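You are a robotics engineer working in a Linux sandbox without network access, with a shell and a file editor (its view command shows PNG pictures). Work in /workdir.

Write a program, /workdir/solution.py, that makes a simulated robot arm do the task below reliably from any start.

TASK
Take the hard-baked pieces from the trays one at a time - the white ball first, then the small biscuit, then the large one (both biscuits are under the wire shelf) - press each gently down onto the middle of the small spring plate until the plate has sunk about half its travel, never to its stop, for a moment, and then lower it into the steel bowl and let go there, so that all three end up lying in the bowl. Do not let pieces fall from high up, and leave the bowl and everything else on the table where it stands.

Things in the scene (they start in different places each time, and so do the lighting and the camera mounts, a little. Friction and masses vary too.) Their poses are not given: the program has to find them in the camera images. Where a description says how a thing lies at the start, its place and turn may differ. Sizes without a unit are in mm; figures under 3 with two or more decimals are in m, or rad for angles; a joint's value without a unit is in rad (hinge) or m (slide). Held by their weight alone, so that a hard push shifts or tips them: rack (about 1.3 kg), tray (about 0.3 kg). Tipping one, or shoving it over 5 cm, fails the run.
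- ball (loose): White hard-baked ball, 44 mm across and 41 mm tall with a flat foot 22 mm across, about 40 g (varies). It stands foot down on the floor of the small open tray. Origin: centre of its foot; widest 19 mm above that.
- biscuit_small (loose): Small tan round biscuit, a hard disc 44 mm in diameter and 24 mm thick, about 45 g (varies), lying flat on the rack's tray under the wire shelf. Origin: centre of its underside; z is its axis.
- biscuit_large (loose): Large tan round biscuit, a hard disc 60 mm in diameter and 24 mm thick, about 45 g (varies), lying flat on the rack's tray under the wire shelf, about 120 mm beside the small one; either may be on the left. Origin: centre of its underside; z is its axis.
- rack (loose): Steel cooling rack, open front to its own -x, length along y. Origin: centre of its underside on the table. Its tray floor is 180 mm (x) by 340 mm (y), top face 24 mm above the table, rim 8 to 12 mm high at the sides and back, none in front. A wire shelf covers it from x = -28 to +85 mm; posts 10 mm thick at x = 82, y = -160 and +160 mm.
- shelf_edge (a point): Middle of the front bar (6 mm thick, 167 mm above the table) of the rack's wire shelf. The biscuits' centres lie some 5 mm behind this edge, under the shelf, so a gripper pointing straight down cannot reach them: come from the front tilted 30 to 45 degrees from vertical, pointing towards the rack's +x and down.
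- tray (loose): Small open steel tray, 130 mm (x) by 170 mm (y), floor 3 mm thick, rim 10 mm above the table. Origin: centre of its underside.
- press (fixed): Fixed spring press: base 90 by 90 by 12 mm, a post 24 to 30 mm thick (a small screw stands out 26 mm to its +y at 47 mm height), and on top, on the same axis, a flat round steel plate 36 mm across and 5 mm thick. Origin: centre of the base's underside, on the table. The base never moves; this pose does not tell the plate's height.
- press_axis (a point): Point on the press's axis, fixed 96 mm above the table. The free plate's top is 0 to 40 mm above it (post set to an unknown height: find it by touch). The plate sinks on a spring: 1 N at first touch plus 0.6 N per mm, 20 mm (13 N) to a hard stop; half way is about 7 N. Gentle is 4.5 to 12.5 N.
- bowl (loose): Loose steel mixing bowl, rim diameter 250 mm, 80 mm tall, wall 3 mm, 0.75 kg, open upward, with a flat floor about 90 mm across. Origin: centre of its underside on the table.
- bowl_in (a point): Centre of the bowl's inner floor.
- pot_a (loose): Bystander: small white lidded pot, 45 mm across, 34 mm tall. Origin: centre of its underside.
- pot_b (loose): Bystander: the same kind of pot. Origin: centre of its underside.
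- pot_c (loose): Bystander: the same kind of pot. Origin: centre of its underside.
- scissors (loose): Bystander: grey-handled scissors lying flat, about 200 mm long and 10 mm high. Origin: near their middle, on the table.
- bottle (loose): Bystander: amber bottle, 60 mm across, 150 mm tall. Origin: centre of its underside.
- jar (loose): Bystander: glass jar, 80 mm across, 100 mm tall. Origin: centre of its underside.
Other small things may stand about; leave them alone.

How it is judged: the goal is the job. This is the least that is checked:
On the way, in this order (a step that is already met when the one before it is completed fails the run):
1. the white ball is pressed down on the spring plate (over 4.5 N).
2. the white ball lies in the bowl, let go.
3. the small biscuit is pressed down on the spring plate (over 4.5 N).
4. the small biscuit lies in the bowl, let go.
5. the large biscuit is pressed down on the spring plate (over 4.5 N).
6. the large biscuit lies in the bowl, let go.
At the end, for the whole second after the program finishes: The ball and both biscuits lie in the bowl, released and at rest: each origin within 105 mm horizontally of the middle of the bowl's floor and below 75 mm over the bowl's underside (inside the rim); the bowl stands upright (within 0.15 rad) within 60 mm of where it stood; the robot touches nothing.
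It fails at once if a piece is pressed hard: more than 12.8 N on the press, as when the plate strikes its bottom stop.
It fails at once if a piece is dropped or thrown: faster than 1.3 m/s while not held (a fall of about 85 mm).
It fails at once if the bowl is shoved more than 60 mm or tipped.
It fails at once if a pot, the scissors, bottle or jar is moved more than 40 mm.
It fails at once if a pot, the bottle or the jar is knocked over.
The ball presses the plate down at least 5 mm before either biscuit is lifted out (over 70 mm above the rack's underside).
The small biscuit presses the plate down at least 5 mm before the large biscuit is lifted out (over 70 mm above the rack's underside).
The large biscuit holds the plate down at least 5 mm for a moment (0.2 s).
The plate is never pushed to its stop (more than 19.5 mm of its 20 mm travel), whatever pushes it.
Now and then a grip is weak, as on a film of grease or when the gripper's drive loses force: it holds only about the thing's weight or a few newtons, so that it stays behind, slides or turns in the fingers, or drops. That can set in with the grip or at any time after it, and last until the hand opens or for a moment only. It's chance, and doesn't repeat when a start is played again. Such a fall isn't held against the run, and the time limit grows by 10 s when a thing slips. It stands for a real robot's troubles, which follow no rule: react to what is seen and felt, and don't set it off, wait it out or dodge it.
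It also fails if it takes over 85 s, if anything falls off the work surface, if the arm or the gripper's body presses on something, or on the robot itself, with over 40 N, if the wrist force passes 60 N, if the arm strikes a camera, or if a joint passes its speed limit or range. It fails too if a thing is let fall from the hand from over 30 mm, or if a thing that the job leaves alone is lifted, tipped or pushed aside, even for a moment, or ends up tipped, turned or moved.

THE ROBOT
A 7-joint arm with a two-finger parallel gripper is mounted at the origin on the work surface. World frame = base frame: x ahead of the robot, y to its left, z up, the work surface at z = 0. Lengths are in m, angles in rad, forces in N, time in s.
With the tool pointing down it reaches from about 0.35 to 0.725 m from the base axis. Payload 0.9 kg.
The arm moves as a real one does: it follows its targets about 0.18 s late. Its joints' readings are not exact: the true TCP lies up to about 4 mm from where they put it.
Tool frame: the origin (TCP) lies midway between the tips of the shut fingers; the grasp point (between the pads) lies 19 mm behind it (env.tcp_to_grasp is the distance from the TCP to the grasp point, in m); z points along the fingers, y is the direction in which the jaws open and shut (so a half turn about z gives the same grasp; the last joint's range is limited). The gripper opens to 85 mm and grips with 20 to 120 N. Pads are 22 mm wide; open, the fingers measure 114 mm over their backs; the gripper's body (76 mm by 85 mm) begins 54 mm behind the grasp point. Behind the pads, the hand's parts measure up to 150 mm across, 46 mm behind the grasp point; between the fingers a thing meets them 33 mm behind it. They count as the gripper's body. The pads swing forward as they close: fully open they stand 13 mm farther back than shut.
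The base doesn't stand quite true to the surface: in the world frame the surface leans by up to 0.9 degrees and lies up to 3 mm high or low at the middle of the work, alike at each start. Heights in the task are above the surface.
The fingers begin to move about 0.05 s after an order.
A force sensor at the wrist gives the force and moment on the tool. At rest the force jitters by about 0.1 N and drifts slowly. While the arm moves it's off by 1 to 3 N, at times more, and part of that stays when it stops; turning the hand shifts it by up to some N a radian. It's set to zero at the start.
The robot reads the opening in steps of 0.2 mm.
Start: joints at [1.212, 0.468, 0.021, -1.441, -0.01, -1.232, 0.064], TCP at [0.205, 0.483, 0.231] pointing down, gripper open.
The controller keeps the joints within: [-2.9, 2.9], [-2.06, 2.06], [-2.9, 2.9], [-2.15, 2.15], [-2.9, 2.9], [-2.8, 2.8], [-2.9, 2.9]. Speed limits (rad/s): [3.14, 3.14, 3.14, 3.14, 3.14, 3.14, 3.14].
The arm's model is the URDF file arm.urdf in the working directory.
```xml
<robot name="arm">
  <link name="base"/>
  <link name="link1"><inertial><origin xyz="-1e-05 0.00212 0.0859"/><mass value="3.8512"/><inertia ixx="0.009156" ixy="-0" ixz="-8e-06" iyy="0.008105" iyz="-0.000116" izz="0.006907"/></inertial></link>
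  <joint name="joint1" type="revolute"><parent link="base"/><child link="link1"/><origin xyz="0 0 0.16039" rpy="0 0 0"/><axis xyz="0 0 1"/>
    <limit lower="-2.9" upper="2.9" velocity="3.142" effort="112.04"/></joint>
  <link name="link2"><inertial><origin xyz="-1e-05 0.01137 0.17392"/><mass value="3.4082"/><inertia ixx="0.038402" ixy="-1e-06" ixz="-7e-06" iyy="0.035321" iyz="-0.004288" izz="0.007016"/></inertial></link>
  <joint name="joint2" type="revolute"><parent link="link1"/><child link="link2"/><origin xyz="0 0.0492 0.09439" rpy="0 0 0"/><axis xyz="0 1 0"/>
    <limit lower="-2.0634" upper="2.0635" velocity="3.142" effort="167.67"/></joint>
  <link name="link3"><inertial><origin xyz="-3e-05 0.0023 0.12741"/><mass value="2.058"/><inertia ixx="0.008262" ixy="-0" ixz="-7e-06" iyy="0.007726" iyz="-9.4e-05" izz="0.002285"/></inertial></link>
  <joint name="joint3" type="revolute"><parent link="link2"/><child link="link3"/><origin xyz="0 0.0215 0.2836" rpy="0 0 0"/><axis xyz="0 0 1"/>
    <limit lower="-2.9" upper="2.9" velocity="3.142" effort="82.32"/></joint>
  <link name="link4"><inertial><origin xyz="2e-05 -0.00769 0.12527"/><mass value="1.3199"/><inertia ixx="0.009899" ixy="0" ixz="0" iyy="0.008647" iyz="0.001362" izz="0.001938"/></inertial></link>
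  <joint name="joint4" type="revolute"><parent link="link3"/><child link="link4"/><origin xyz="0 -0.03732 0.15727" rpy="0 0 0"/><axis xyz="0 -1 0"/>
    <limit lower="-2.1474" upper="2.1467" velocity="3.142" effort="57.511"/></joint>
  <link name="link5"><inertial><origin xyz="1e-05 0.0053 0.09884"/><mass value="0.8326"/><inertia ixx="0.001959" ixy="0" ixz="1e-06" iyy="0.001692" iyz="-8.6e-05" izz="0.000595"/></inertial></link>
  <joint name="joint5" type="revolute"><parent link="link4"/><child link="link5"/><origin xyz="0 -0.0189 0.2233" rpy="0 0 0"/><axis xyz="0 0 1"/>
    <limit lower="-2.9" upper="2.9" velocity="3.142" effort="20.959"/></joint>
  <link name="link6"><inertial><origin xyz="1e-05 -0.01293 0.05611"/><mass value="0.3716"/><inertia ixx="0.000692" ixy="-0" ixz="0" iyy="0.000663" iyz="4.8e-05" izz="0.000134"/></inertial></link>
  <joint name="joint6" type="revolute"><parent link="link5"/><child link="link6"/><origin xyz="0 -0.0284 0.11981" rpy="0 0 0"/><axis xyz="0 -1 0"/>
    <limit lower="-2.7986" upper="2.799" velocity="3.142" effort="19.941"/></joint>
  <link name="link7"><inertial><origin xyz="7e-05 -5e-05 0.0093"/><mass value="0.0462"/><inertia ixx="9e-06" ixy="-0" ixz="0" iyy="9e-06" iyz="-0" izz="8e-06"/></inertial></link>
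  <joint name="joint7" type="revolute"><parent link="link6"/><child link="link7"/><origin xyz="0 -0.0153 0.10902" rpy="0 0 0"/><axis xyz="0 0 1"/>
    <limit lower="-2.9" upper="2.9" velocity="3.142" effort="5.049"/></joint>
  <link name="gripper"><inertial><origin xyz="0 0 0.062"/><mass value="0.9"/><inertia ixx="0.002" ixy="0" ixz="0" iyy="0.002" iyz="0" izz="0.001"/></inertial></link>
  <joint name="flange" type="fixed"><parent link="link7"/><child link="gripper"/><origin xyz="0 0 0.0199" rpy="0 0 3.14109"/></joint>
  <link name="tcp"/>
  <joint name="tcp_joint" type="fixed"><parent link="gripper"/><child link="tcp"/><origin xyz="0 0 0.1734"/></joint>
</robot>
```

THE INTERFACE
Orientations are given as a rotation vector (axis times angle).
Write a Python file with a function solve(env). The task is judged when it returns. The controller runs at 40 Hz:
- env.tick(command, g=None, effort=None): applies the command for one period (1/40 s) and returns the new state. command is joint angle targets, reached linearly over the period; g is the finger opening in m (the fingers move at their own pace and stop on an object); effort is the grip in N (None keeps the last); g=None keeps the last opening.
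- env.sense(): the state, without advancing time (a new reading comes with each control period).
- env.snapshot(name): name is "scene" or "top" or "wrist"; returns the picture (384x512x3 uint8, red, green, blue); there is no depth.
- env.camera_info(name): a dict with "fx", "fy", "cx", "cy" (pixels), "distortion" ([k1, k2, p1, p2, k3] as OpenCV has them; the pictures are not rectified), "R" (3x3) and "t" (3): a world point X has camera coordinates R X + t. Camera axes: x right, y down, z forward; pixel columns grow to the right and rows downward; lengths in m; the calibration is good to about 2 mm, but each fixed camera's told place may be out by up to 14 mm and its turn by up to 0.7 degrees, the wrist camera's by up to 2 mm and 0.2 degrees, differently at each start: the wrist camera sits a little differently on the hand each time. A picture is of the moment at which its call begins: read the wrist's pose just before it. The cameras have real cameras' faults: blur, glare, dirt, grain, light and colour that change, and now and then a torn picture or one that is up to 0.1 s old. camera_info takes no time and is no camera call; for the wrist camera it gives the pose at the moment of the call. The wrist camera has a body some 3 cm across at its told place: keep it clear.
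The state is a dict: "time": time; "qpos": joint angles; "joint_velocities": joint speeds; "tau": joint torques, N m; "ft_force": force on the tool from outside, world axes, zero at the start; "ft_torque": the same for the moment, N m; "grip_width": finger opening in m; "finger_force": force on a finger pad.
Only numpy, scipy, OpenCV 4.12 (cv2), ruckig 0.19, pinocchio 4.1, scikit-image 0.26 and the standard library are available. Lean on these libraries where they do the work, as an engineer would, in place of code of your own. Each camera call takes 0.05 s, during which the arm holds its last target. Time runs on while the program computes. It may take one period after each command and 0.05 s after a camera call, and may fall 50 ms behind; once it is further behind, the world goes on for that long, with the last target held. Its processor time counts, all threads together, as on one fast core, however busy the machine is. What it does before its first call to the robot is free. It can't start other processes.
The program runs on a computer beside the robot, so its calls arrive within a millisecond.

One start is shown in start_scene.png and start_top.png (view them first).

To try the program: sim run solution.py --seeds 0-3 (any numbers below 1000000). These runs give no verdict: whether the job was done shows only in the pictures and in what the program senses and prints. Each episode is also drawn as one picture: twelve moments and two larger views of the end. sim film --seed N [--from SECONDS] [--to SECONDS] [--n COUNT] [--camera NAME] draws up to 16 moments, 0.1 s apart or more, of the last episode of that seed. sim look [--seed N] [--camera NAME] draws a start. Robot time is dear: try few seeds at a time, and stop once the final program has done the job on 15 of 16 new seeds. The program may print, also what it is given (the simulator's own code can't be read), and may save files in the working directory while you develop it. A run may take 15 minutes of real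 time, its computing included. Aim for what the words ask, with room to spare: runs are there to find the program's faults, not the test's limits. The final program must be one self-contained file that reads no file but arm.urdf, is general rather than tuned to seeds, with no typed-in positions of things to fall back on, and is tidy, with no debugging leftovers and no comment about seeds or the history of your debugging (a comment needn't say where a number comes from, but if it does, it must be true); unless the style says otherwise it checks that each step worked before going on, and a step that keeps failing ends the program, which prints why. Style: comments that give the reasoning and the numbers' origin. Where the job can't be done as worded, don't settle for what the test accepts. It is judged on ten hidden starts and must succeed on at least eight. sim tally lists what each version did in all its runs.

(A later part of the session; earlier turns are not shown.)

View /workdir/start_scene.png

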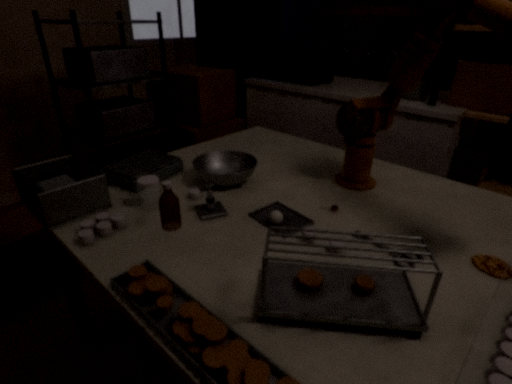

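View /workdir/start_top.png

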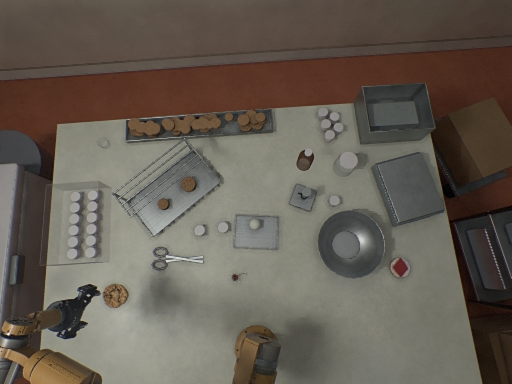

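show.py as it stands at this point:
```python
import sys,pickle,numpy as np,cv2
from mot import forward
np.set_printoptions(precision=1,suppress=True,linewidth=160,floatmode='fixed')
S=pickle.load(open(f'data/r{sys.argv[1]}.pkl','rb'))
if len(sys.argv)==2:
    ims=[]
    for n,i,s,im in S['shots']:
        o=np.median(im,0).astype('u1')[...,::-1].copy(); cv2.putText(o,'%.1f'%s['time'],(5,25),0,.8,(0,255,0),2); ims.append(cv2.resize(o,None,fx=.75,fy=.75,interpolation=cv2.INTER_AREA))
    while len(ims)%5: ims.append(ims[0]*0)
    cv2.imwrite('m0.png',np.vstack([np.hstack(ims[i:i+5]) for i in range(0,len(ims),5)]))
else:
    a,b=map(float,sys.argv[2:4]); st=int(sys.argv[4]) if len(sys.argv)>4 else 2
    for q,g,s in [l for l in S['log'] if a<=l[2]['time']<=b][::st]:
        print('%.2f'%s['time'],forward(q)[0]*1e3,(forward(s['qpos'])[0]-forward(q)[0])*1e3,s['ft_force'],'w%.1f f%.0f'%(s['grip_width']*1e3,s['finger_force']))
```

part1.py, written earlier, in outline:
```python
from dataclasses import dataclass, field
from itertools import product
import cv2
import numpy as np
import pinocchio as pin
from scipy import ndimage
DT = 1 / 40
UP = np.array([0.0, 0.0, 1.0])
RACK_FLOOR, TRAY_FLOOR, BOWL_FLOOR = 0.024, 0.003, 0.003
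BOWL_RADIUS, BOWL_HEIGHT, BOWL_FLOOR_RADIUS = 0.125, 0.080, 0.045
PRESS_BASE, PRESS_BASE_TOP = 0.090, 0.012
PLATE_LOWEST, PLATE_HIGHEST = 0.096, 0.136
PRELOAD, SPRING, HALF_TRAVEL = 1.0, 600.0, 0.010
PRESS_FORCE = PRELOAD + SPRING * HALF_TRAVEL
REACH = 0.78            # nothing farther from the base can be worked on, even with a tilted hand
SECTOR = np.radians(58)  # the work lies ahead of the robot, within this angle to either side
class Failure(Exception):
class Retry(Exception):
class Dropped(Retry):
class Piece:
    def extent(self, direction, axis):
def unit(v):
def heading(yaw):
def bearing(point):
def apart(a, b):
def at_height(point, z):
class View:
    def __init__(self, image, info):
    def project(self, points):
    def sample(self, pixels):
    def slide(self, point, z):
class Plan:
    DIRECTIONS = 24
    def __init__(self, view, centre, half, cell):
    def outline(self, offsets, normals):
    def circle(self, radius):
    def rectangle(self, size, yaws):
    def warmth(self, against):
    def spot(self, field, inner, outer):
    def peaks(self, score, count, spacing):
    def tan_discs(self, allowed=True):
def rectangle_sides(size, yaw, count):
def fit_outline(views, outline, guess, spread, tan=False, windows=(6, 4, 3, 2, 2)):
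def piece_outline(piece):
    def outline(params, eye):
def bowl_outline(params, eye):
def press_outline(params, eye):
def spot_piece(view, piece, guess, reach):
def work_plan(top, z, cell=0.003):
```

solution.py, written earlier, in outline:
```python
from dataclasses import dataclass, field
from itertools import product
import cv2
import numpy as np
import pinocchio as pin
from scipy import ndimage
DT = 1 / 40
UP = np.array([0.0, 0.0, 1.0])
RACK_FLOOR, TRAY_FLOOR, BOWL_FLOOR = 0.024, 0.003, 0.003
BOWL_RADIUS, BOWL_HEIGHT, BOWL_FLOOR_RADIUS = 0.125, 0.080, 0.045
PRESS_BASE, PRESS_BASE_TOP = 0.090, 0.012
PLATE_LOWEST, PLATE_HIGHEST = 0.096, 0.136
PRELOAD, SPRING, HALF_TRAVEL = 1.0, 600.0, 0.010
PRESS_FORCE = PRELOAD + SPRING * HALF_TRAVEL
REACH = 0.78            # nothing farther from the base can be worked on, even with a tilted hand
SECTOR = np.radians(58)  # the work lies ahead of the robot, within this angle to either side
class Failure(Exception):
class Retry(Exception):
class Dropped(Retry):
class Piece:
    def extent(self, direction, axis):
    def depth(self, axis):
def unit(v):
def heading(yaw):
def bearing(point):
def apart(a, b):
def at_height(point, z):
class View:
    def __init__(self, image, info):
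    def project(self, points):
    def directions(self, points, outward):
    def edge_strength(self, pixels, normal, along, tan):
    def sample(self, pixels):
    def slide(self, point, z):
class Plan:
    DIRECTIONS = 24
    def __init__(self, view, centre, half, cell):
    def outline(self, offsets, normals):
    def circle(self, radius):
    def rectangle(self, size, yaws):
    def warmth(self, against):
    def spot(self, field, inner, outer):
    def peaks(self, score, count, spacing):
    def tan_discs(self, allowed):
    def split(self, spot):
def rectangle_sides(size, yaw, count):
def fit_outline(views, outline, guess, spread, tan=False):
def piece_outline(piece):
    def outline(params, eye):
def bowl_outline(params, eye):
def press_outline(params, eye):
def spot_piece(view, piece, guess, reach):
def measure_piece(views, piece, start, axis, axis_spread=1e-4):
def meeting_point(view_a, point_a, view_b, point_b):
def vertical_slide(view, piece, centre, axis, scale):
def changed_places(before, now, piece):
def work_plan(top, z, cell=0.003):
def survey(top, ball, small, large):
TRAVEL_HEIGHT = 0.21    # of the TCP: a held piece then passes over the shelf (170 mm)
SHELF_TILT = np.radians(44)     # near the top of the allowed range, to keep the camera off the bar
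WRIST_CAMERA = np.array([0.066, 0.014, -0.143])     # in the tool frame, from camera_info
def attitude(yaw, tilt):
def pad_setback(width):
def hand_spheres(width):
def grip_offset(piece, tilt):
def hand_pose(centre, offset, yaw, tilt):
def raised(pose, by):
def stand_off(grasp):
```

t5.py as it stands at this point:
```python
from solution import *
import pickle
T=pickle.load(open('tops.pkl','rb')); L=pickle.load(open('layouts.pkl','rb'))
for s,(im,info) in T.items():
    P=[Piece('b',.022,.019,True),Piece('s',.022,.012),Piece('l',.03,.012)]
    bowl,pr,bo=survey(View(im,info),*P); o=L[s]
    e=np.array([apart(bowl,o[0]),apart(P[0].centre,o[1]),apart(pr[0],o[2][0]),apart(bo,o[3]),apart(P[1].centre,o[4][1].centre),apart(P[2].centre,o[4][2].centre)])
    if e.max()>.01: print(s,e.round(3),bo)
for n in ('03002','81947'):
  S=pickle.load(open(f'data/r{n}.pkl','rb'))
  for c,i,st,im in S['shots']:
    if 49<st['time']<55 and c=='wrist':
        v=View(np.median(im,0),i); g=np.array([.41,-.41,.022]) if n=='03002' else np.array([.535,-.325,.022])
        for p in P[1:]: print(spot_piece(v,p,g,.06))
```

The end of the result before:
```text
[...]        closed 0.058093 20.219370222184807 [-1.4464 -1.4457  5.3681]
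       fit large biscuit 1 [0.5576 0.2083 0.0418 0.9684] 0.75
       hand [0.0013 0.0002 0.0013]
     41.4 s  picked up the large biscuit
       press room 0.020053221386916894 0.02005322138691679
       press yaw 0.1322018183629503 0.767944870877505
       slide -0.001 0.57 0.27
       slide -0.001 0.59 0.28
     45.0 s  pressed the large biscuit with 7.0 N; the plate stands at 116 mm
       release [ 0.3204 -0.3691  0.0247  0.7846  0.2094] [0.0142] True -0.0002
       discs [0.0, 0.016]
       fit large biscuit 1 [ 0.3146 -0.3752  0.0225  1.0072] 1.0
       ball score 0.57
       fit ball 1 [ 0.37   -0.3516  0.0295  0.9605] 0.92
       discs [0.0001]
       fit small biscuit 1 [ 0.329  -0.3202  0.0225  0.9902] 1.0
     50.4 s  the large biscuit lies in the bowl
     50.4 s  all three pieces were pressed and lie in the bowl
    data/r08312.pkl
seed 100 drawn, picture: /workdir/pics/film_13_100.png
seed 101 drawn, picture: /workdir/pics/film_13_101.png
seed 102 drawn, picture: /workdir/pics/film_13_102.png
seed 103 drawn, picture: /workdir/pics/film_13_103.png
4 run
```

```bash
cd /workdir; sim film --seed 103 --from 37.5 --to 50 --n 16; python show.py 08312
```

View /workdir/pics/film_13_103.png

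View /workdir/m0.png

```text
picture: /workdir/pics/part_0_103.png
```

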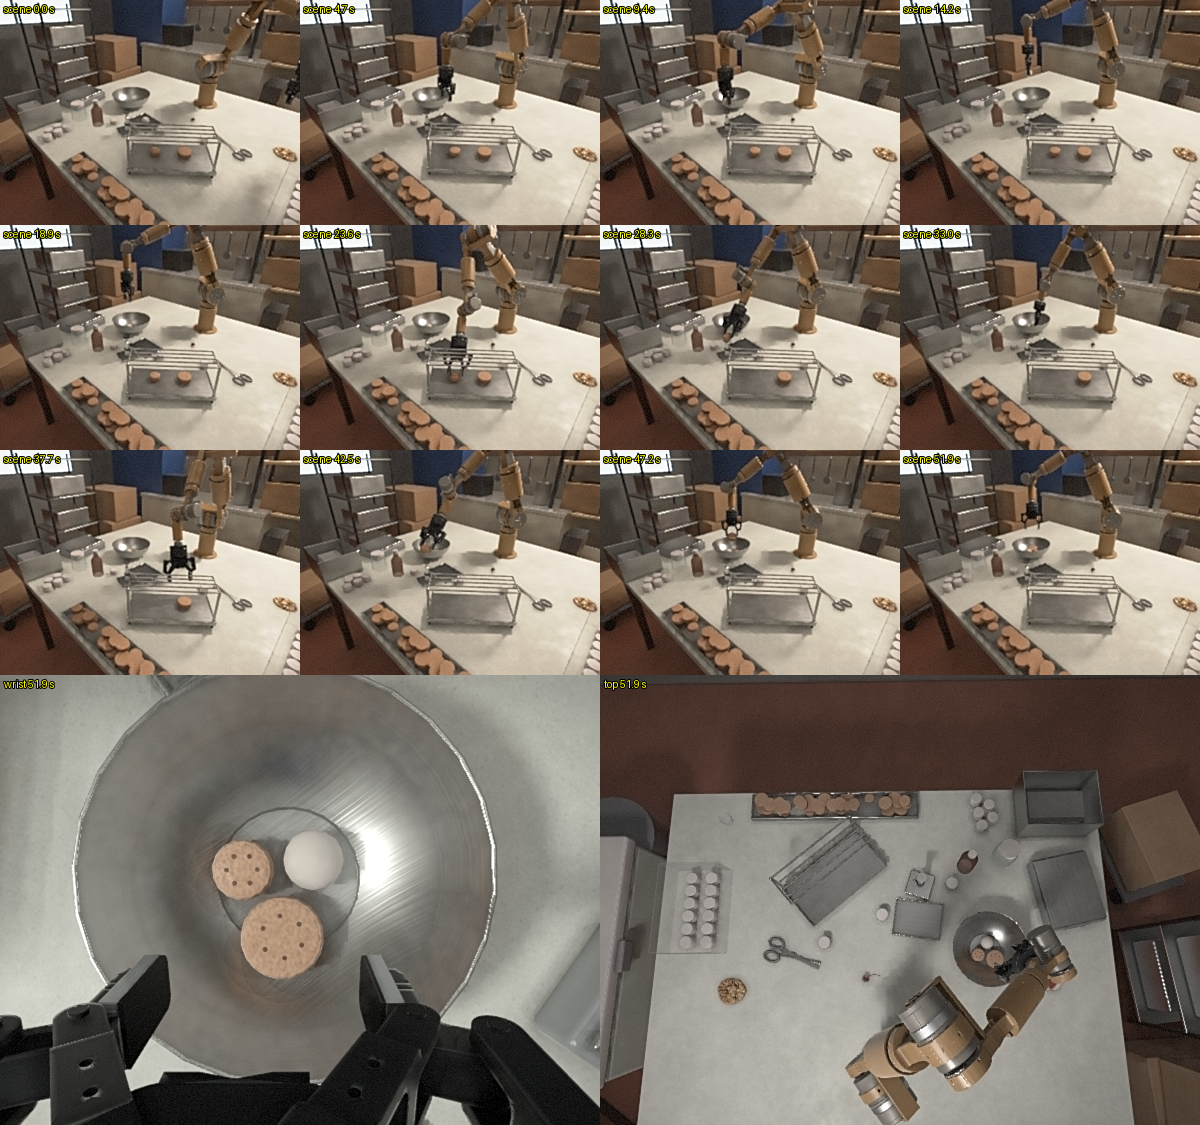

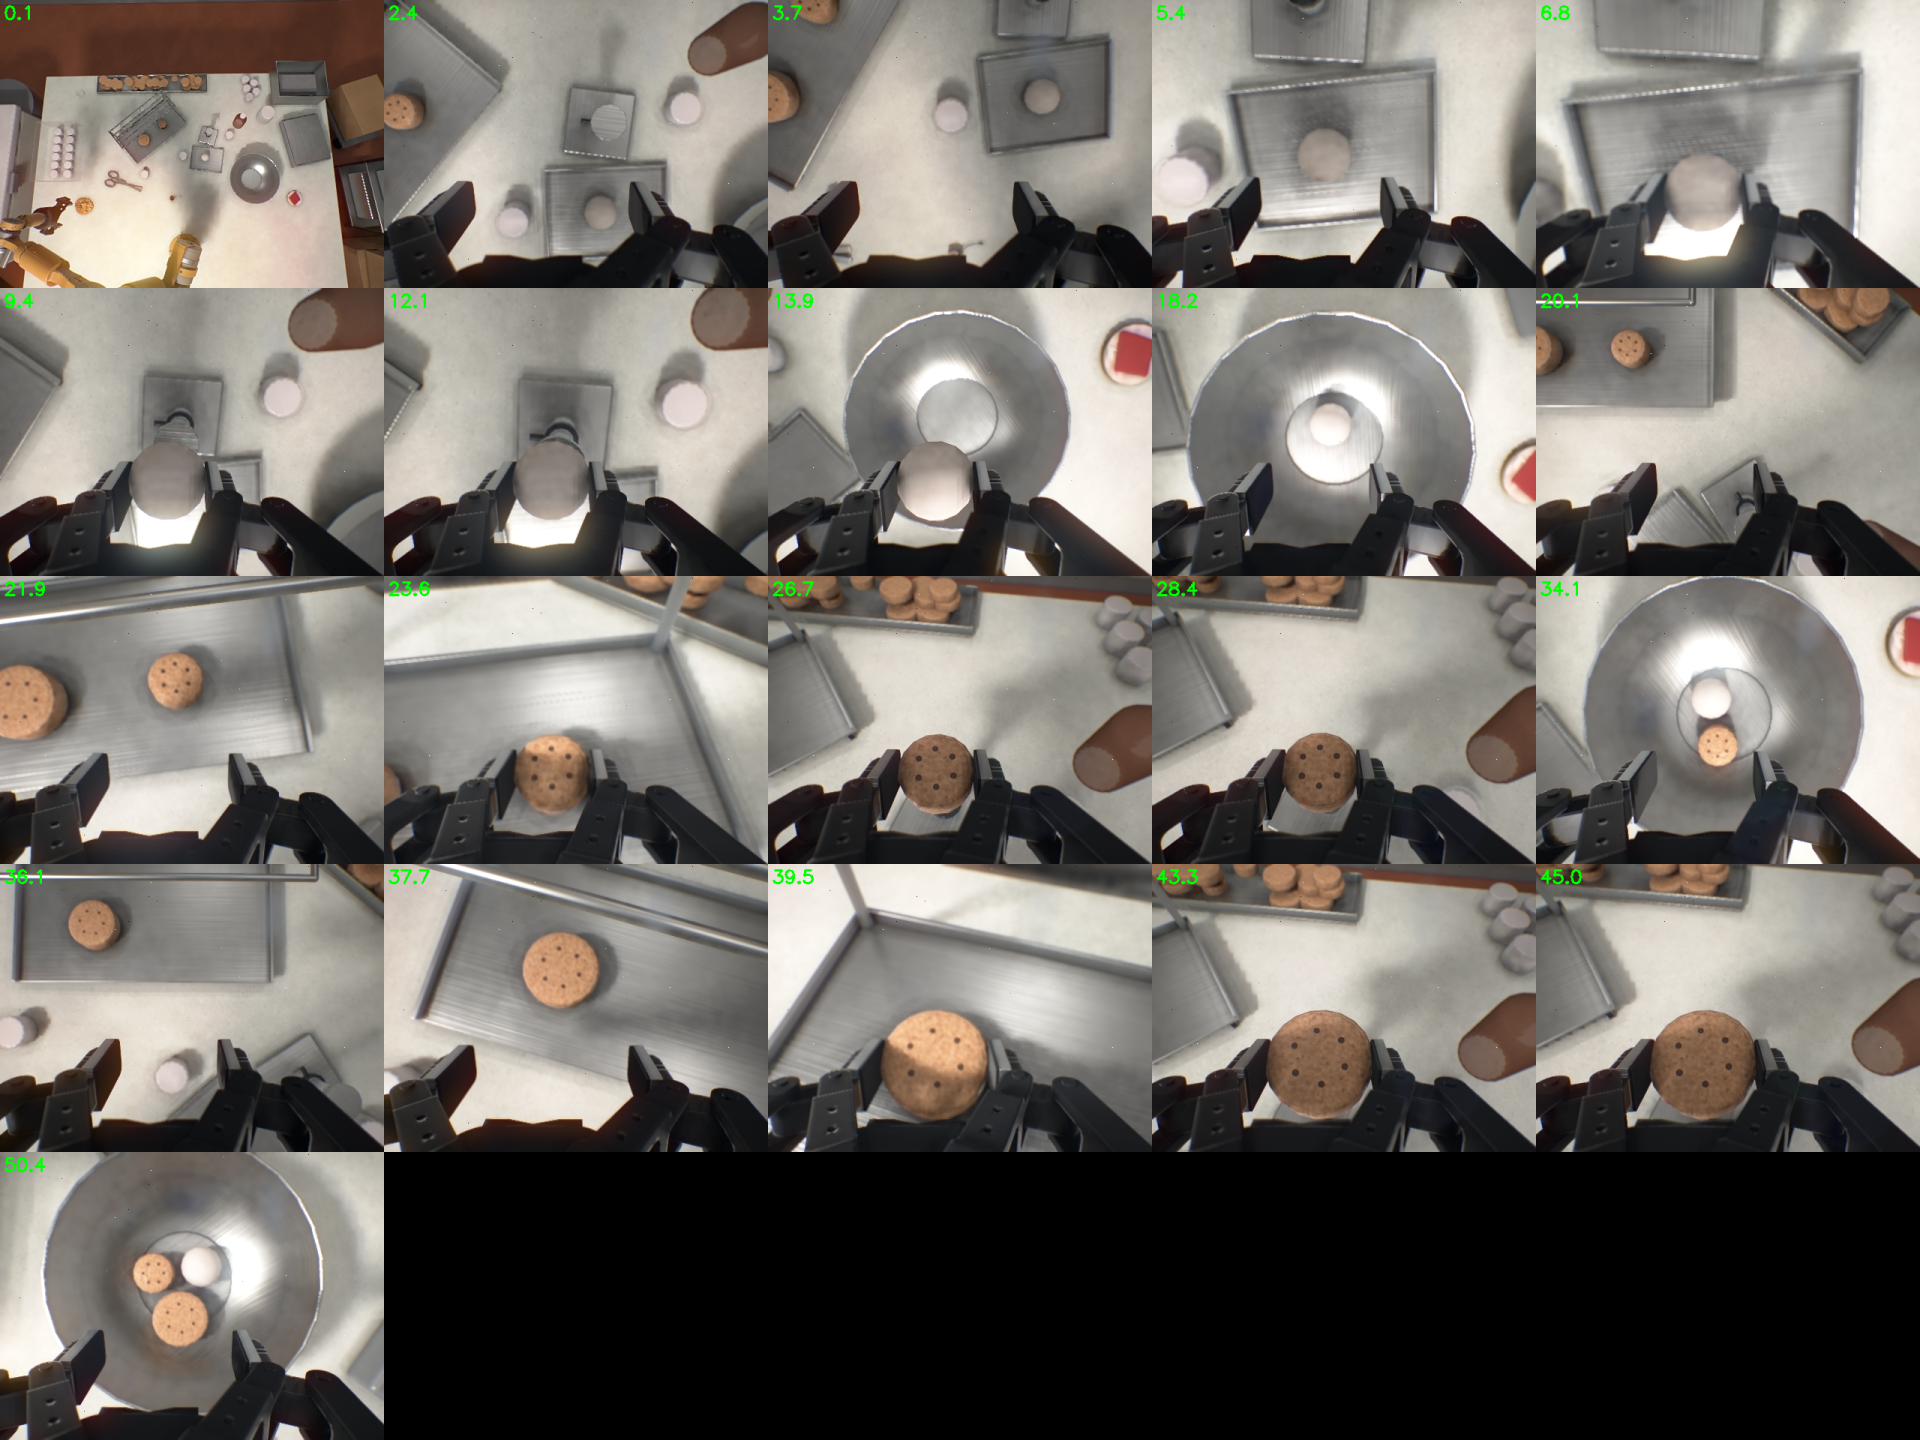

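```bash
cd /workdir; cat > t6.py <<'E'
from solution import *
import pickle,glob,io,contextlib
np.set_printoptions(precision=3,suppress=True,linewidth=200)
rows=[]
for f in sorted(glob.glob('data/r*.pkl')):
    S=pickle.load(open(f,'rb')); V=[View(np.median(s[3],0),s[1]) for s in S['shots']]
    P=[Piece('b',.022,.019,True),Piece('s',.022,.012),Piece('l',.03,.012)]
    bowl,pr,bo=survey(V[0],*P); out=[]
    for k,g in ((2,P[0].centre),(3,P[0].centre),(8,bowl+.025*UP)):
        plan=Plan(V[k],g,.12,.0015); near=apart(plan.points,g)<.065
        light=np.clip(plan.spot(plan.log[...,0],.008,.024),-.15,.1)
        p=plan.peaks((plan.circle(.022)+light)*near,2,.012); a=(p[0][1],p[1][1])
        plan=Plan(V[k],g,.12,.002); near=apart(plan.points,g)<.065
        light=np.clip(plan.spot(plan.log[...,0],.008,.024),-.15,.1)
        c=cv2.GaussianBlur(np.maximum(plan.circle(.0215),plan.circle(.023)),(0,0),.5)
        p=plan.peaks((c+light)*near,2,.012); out+=[*a,p[0][1],p[1][1]]
    print(f,np.array(out))
    # bar overlay
    with contextlib.redirect_stdout(io.StringIO()):
        c=spot_piece(V[9],P[1],P[1].centre+.004*UP,.06); c=measure_piece([V[9],V[10]],P[1],c,UP)[0]
    T=Table(bowl,pr[0],bo,P); T.rack+=c-P[1].centre
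    row=[]
    for k in (9,10,15,16):
        o=np.median(S['shots'][k][3],0).astype('u1')[...,::-1].copy()
        for dx,col in ((0,(0,0,255)),(.005,(0,255,0)),(-.005,(0,255,0))):
          for y in np.linspace(-.17,.17,60):
            u=V[k].project(T.rack+(-.028+dx)*heading(T.rack_yaw)+y*heading(T.rack_yaw+np.pi/2)+.167*UP); cv2.circle(o,tuple(u.astype(int).tolist()),1,col,-1)
        row.append(o[:200])
    rows.append(np.hstack(row))
cv2.imwrite('m1.png',np.vstack(rows))
E
python t6.py
cat > mock.py <<'E'
# planning-only check: ideal arm, perfect knowledge of a layout
import solution as S, numpy as np, pickle, io, contextlib, sys, copy
from solution import *
class Env:
    def __init__(s): s.q=np.array([1.212,0.468,0.021,-1.441,-0.01,-1.232,0.064]); s.t=0; s.qs=[]
    def sense(s): return dict(time=s.t,qpos=s.q,ft_force=np.zeros(3),grip_width=.085,finger_force=0)
    def tick(s,q,g,e): s.q=q; s.t+=DT; s.qs.append(q); return s.sense()
class A(Arm):
    def look(s,c='wrist'): return None
    def close(s,w): s.held_width=w
    def lower_to_touch(s,d): s.move([raised(s.pose,-d)]); return True
    def load_spring(s,z,f,lo): s.move([raised(s.pose,lo-s.pose[2])]); return 7,lo+.035
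    def force(s): return np.array([0,0,7.])*s.f
    f=0
    def resting_force(s): return -7
class FP:
    def __init__(s,v,c,h,cell): s.points=np.zeros((2,2,3)); s.edges=[np.zeros((2,2))]
S.Arm=A; S.Plan=FP; S.spot_piece=lambda v,p,g,r:g; S.meeting_point=lambda a,b,c,d:b
S.measure_piece=lambda v,p,st,ax,sp=0:(st.copy(),ax,1,1); S.vertical_slide=lambda *a:(0,1)
class J(Job):
    def map_table(s):
        bowl,tray,pr,bo,P=s.lay
        s.pieces[0].centre=at_height(tray,.022)
        for k in (1,2): s.pieces[k].centre=P[k].centre.copy()
        s.look_at(pr[0],[(bearing(pr[0]),t) for t in (.2,.4,0)])
        s.first_places=[p.centre.copy() for p in s.pieces]; s.table=Table(bowl.copy(),pr[0].copy(),bo,s.pieces); s.top_error=0
    def measure_bowl(s): s.look_at(s.table.bowl,[(bearing(s.table.bowl),0.,-.07)]); s.bowl_measured=True
import part1; sys.modules['part1']=part1
L=pickle.load(open('layouts.pkl','rb'))
for dr in (0,-.025,.02):
  bad=0; rooms=[]
  for seed,lay in L.items():
    lay=copy.deepcopy(lay); sh=lambda p: dr*at_height(unit(p[:2]),0)
    d=sh(lay[4][1].centre+lay[4][2].centre)
    for k in (1,2): lay[4][k].centre+=d
    for p in (lay[0],lay[1],lay[2][0],lay[3]): p+=sh(p)
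    e=Env(); j=J(e); j.lay=lay; o=io.StringIO()
    with contextlib.redirect_stdout(o):
        try: j.run()
        except Exception as x: print('STOP',repr(x))
    t=o.getvalue(); tr=[l for l in t.split('\n') if 'STOP' in l or ('s  ' in l and ': ' in l)]
    rooms+=[float(l.split('[')[2].split(']')[0]) for l in t.split('\n') if 'grasp [' in l]
    if tr: bad+=1; print(dr,seed,tr[0],tr[-1][:30],np.round([apart(p,(0,0)) for p in (lay[0],lay[2][0],lay[4][1].centre,lay[4][2].centre)],3), 'rackturn %.2f'%(j.table.rack_yaw-bearing(j.table.rack)))
  print(dr,'bad',bad,'grasp rooms',np.sort(rooms)[:12].round(4))
E
python mock.py
```

View /workdir/m1.png

```text
data/r03002.pkl [0.547 0.488 0.488 0.478 0.478 0.426 0.414 0.406 0.536 0.461 0.46  0.451]
data/r08312.pkl [0.869 0.386 0.821 0.373 0.459 0.384 0.415 0.372 0.538 0.372 0.493 0.353]
data/r13663.pkl [0.869 0.507 0.861 0.504 0.513 0.429 0.456 0.417 0.473 0.414 0.407 0.392]
data/r81947.pkl [0.79  0.442 0.726 0.463 0.7   0.419 0.667 0.4   0.648 0.466 0.658 0.455]
data/r86575.pkl [0.522 0.487 0.507 0.422 0.788 0.464 0.75  0.448 0.724 0.41  0.708 0.369]
data/r91561.pkl [0.58  0.472 0.527 0.423 0.411 0.389 0.392 0.384 0.669 0.394 0.622 0.38 ]
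0 bad 0 grasp rooms [0.0071 0.0071 0.0079 0.0129 0.0143 0.0143 0.0143 0.0143 0.0143 0.0143
 0.0143 0.0143]
-0.025 19  36.3 s  large biscuit: no way to lower it into the bowl within the arm's range and clear of other things STOP Failure('the large biscui [0.393 0.595 0.64  0.659] rackturn -0.15
-0.025 bad 1 grasp rooms [0.0033 0.0046 0.0071 0.0107 0.0129 0.0143 0.0143 0.0143 0.0143 0.0143
 0.0143 0.0143]
0.02 bad 0 grasp rooms [0.0071 0.0107 0.0143 0.0143 0.0143 0.0143 0.0143 0.0143 0.0143 0.0143
 0.0143 0.0143]
```

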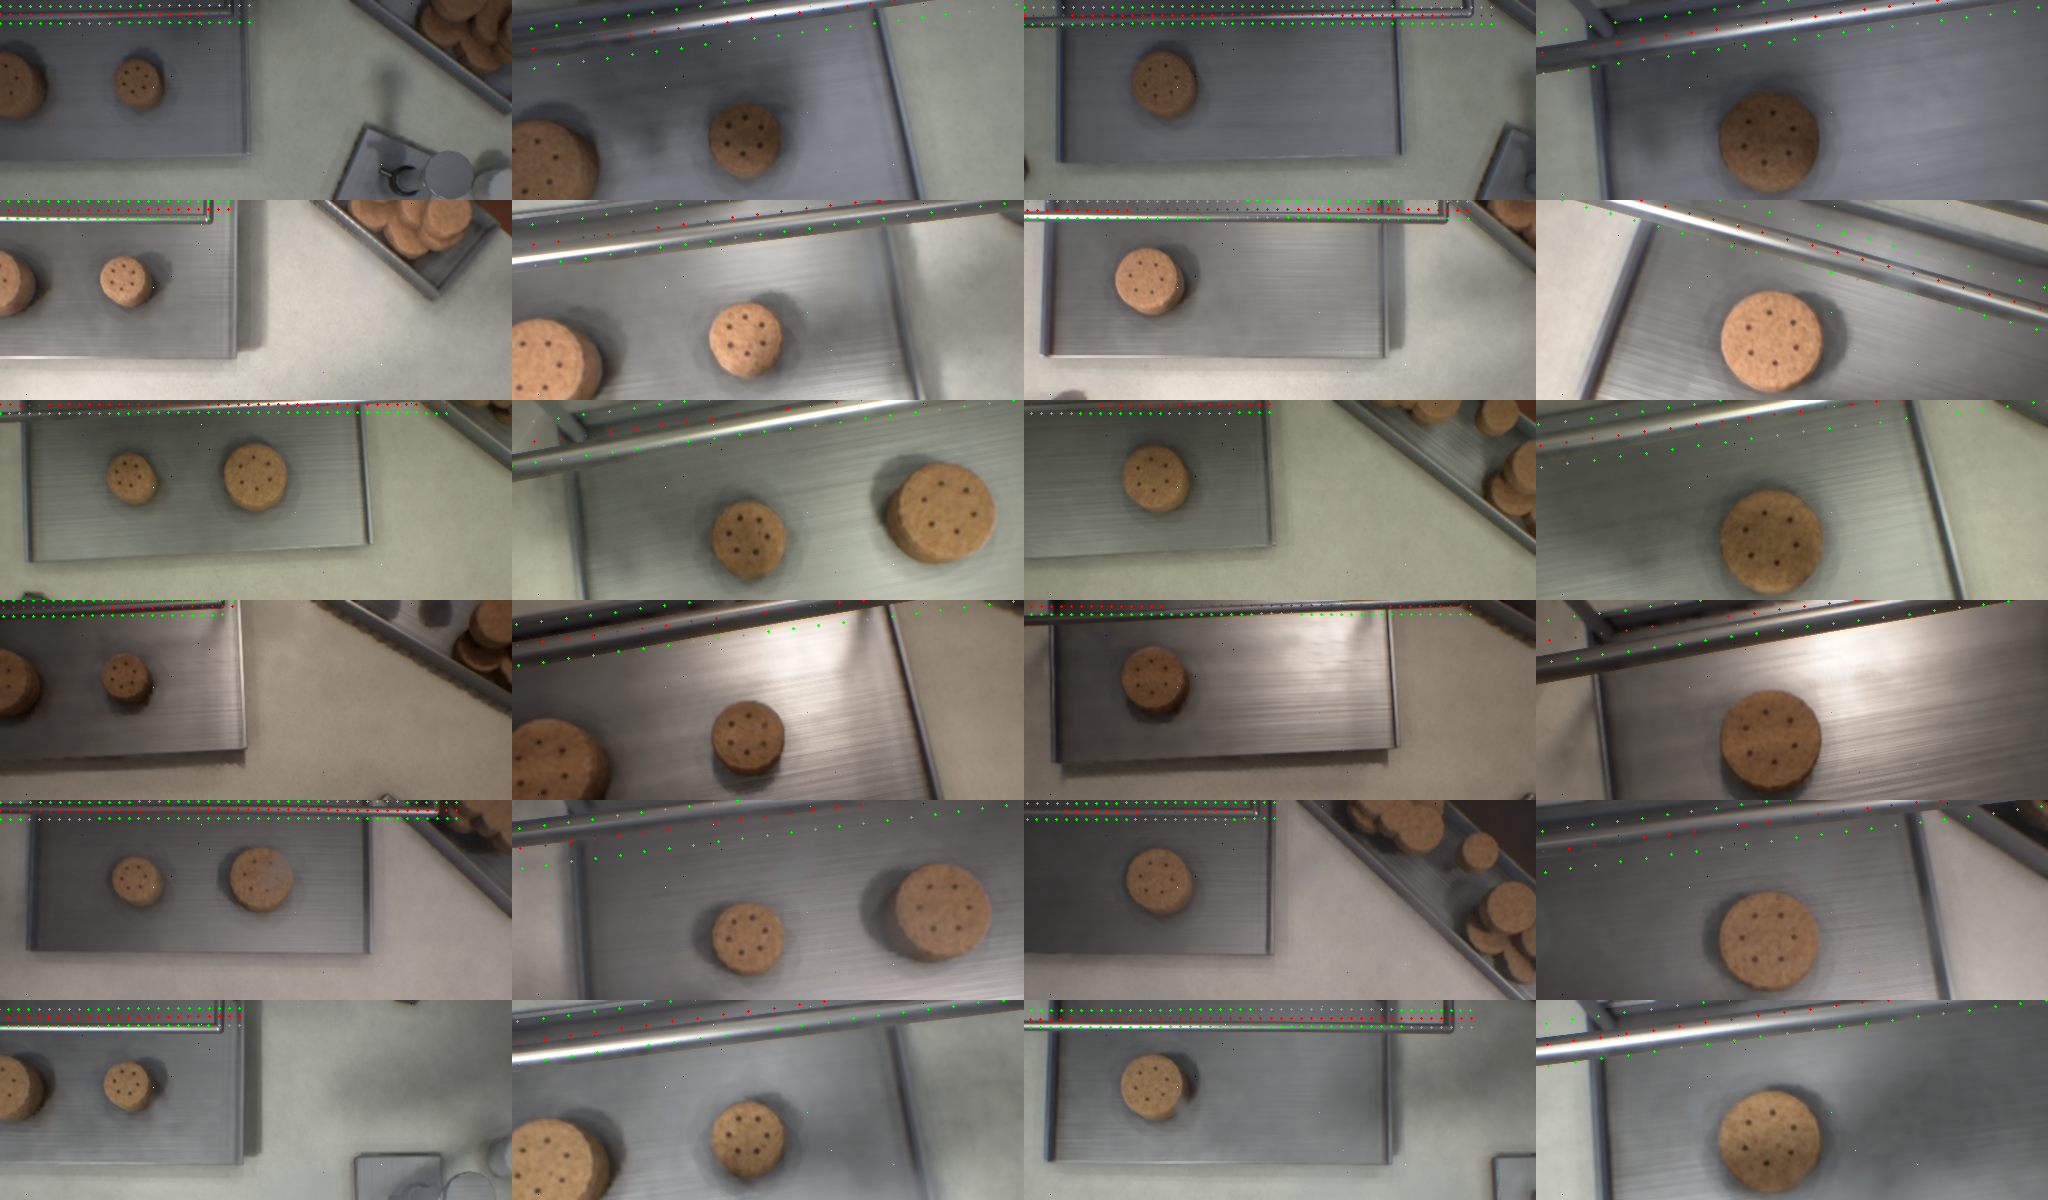

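```bash
cd /workdir; cat > t7.py <<'E'
from solution import *
import pickle,glob
rows=[]
for f in sorted(glob.glob('data/r*.pkl')):
    S=pickle.load(open(f,'rb')); V=[View(np.median(s[3],0),s[1]) for s in S['shots']]
    P=[Piece('b',.022,.019,True),Piece('s',.022,.012),Piece('l',.03,.012)]
    bowl,pr,bo=survey(V[0],*P); row=[]
    for k,g in ((2,P[0].centre),(3,P[0].centre),(8,bowl+.025*UP)):
        plan=Plan(V[k],g,.14 if k==2 else .09,.0015 if k==2 else .0015)
        a=np.clip((np.exp(plan.log)-12)*1.3,0,255).astype('u1')[...,::-1]
        b=np.clip(128+plan.warmth(2)*600,0,255).astype('u1'); c=np.clip(np.max(plan.edges,0)*255,0,255).astype('u1')
        row+=[cv2.resize(x if x.ndim==3 else cv2.cvtColor(x,8),(200,200)) for x in (a,b,c)]
    rows.append(np.hstack(row))
cv2.imwrite('m1.png',np.vstack(rows))
E
python t7.py
```

View /workdir/m1.png

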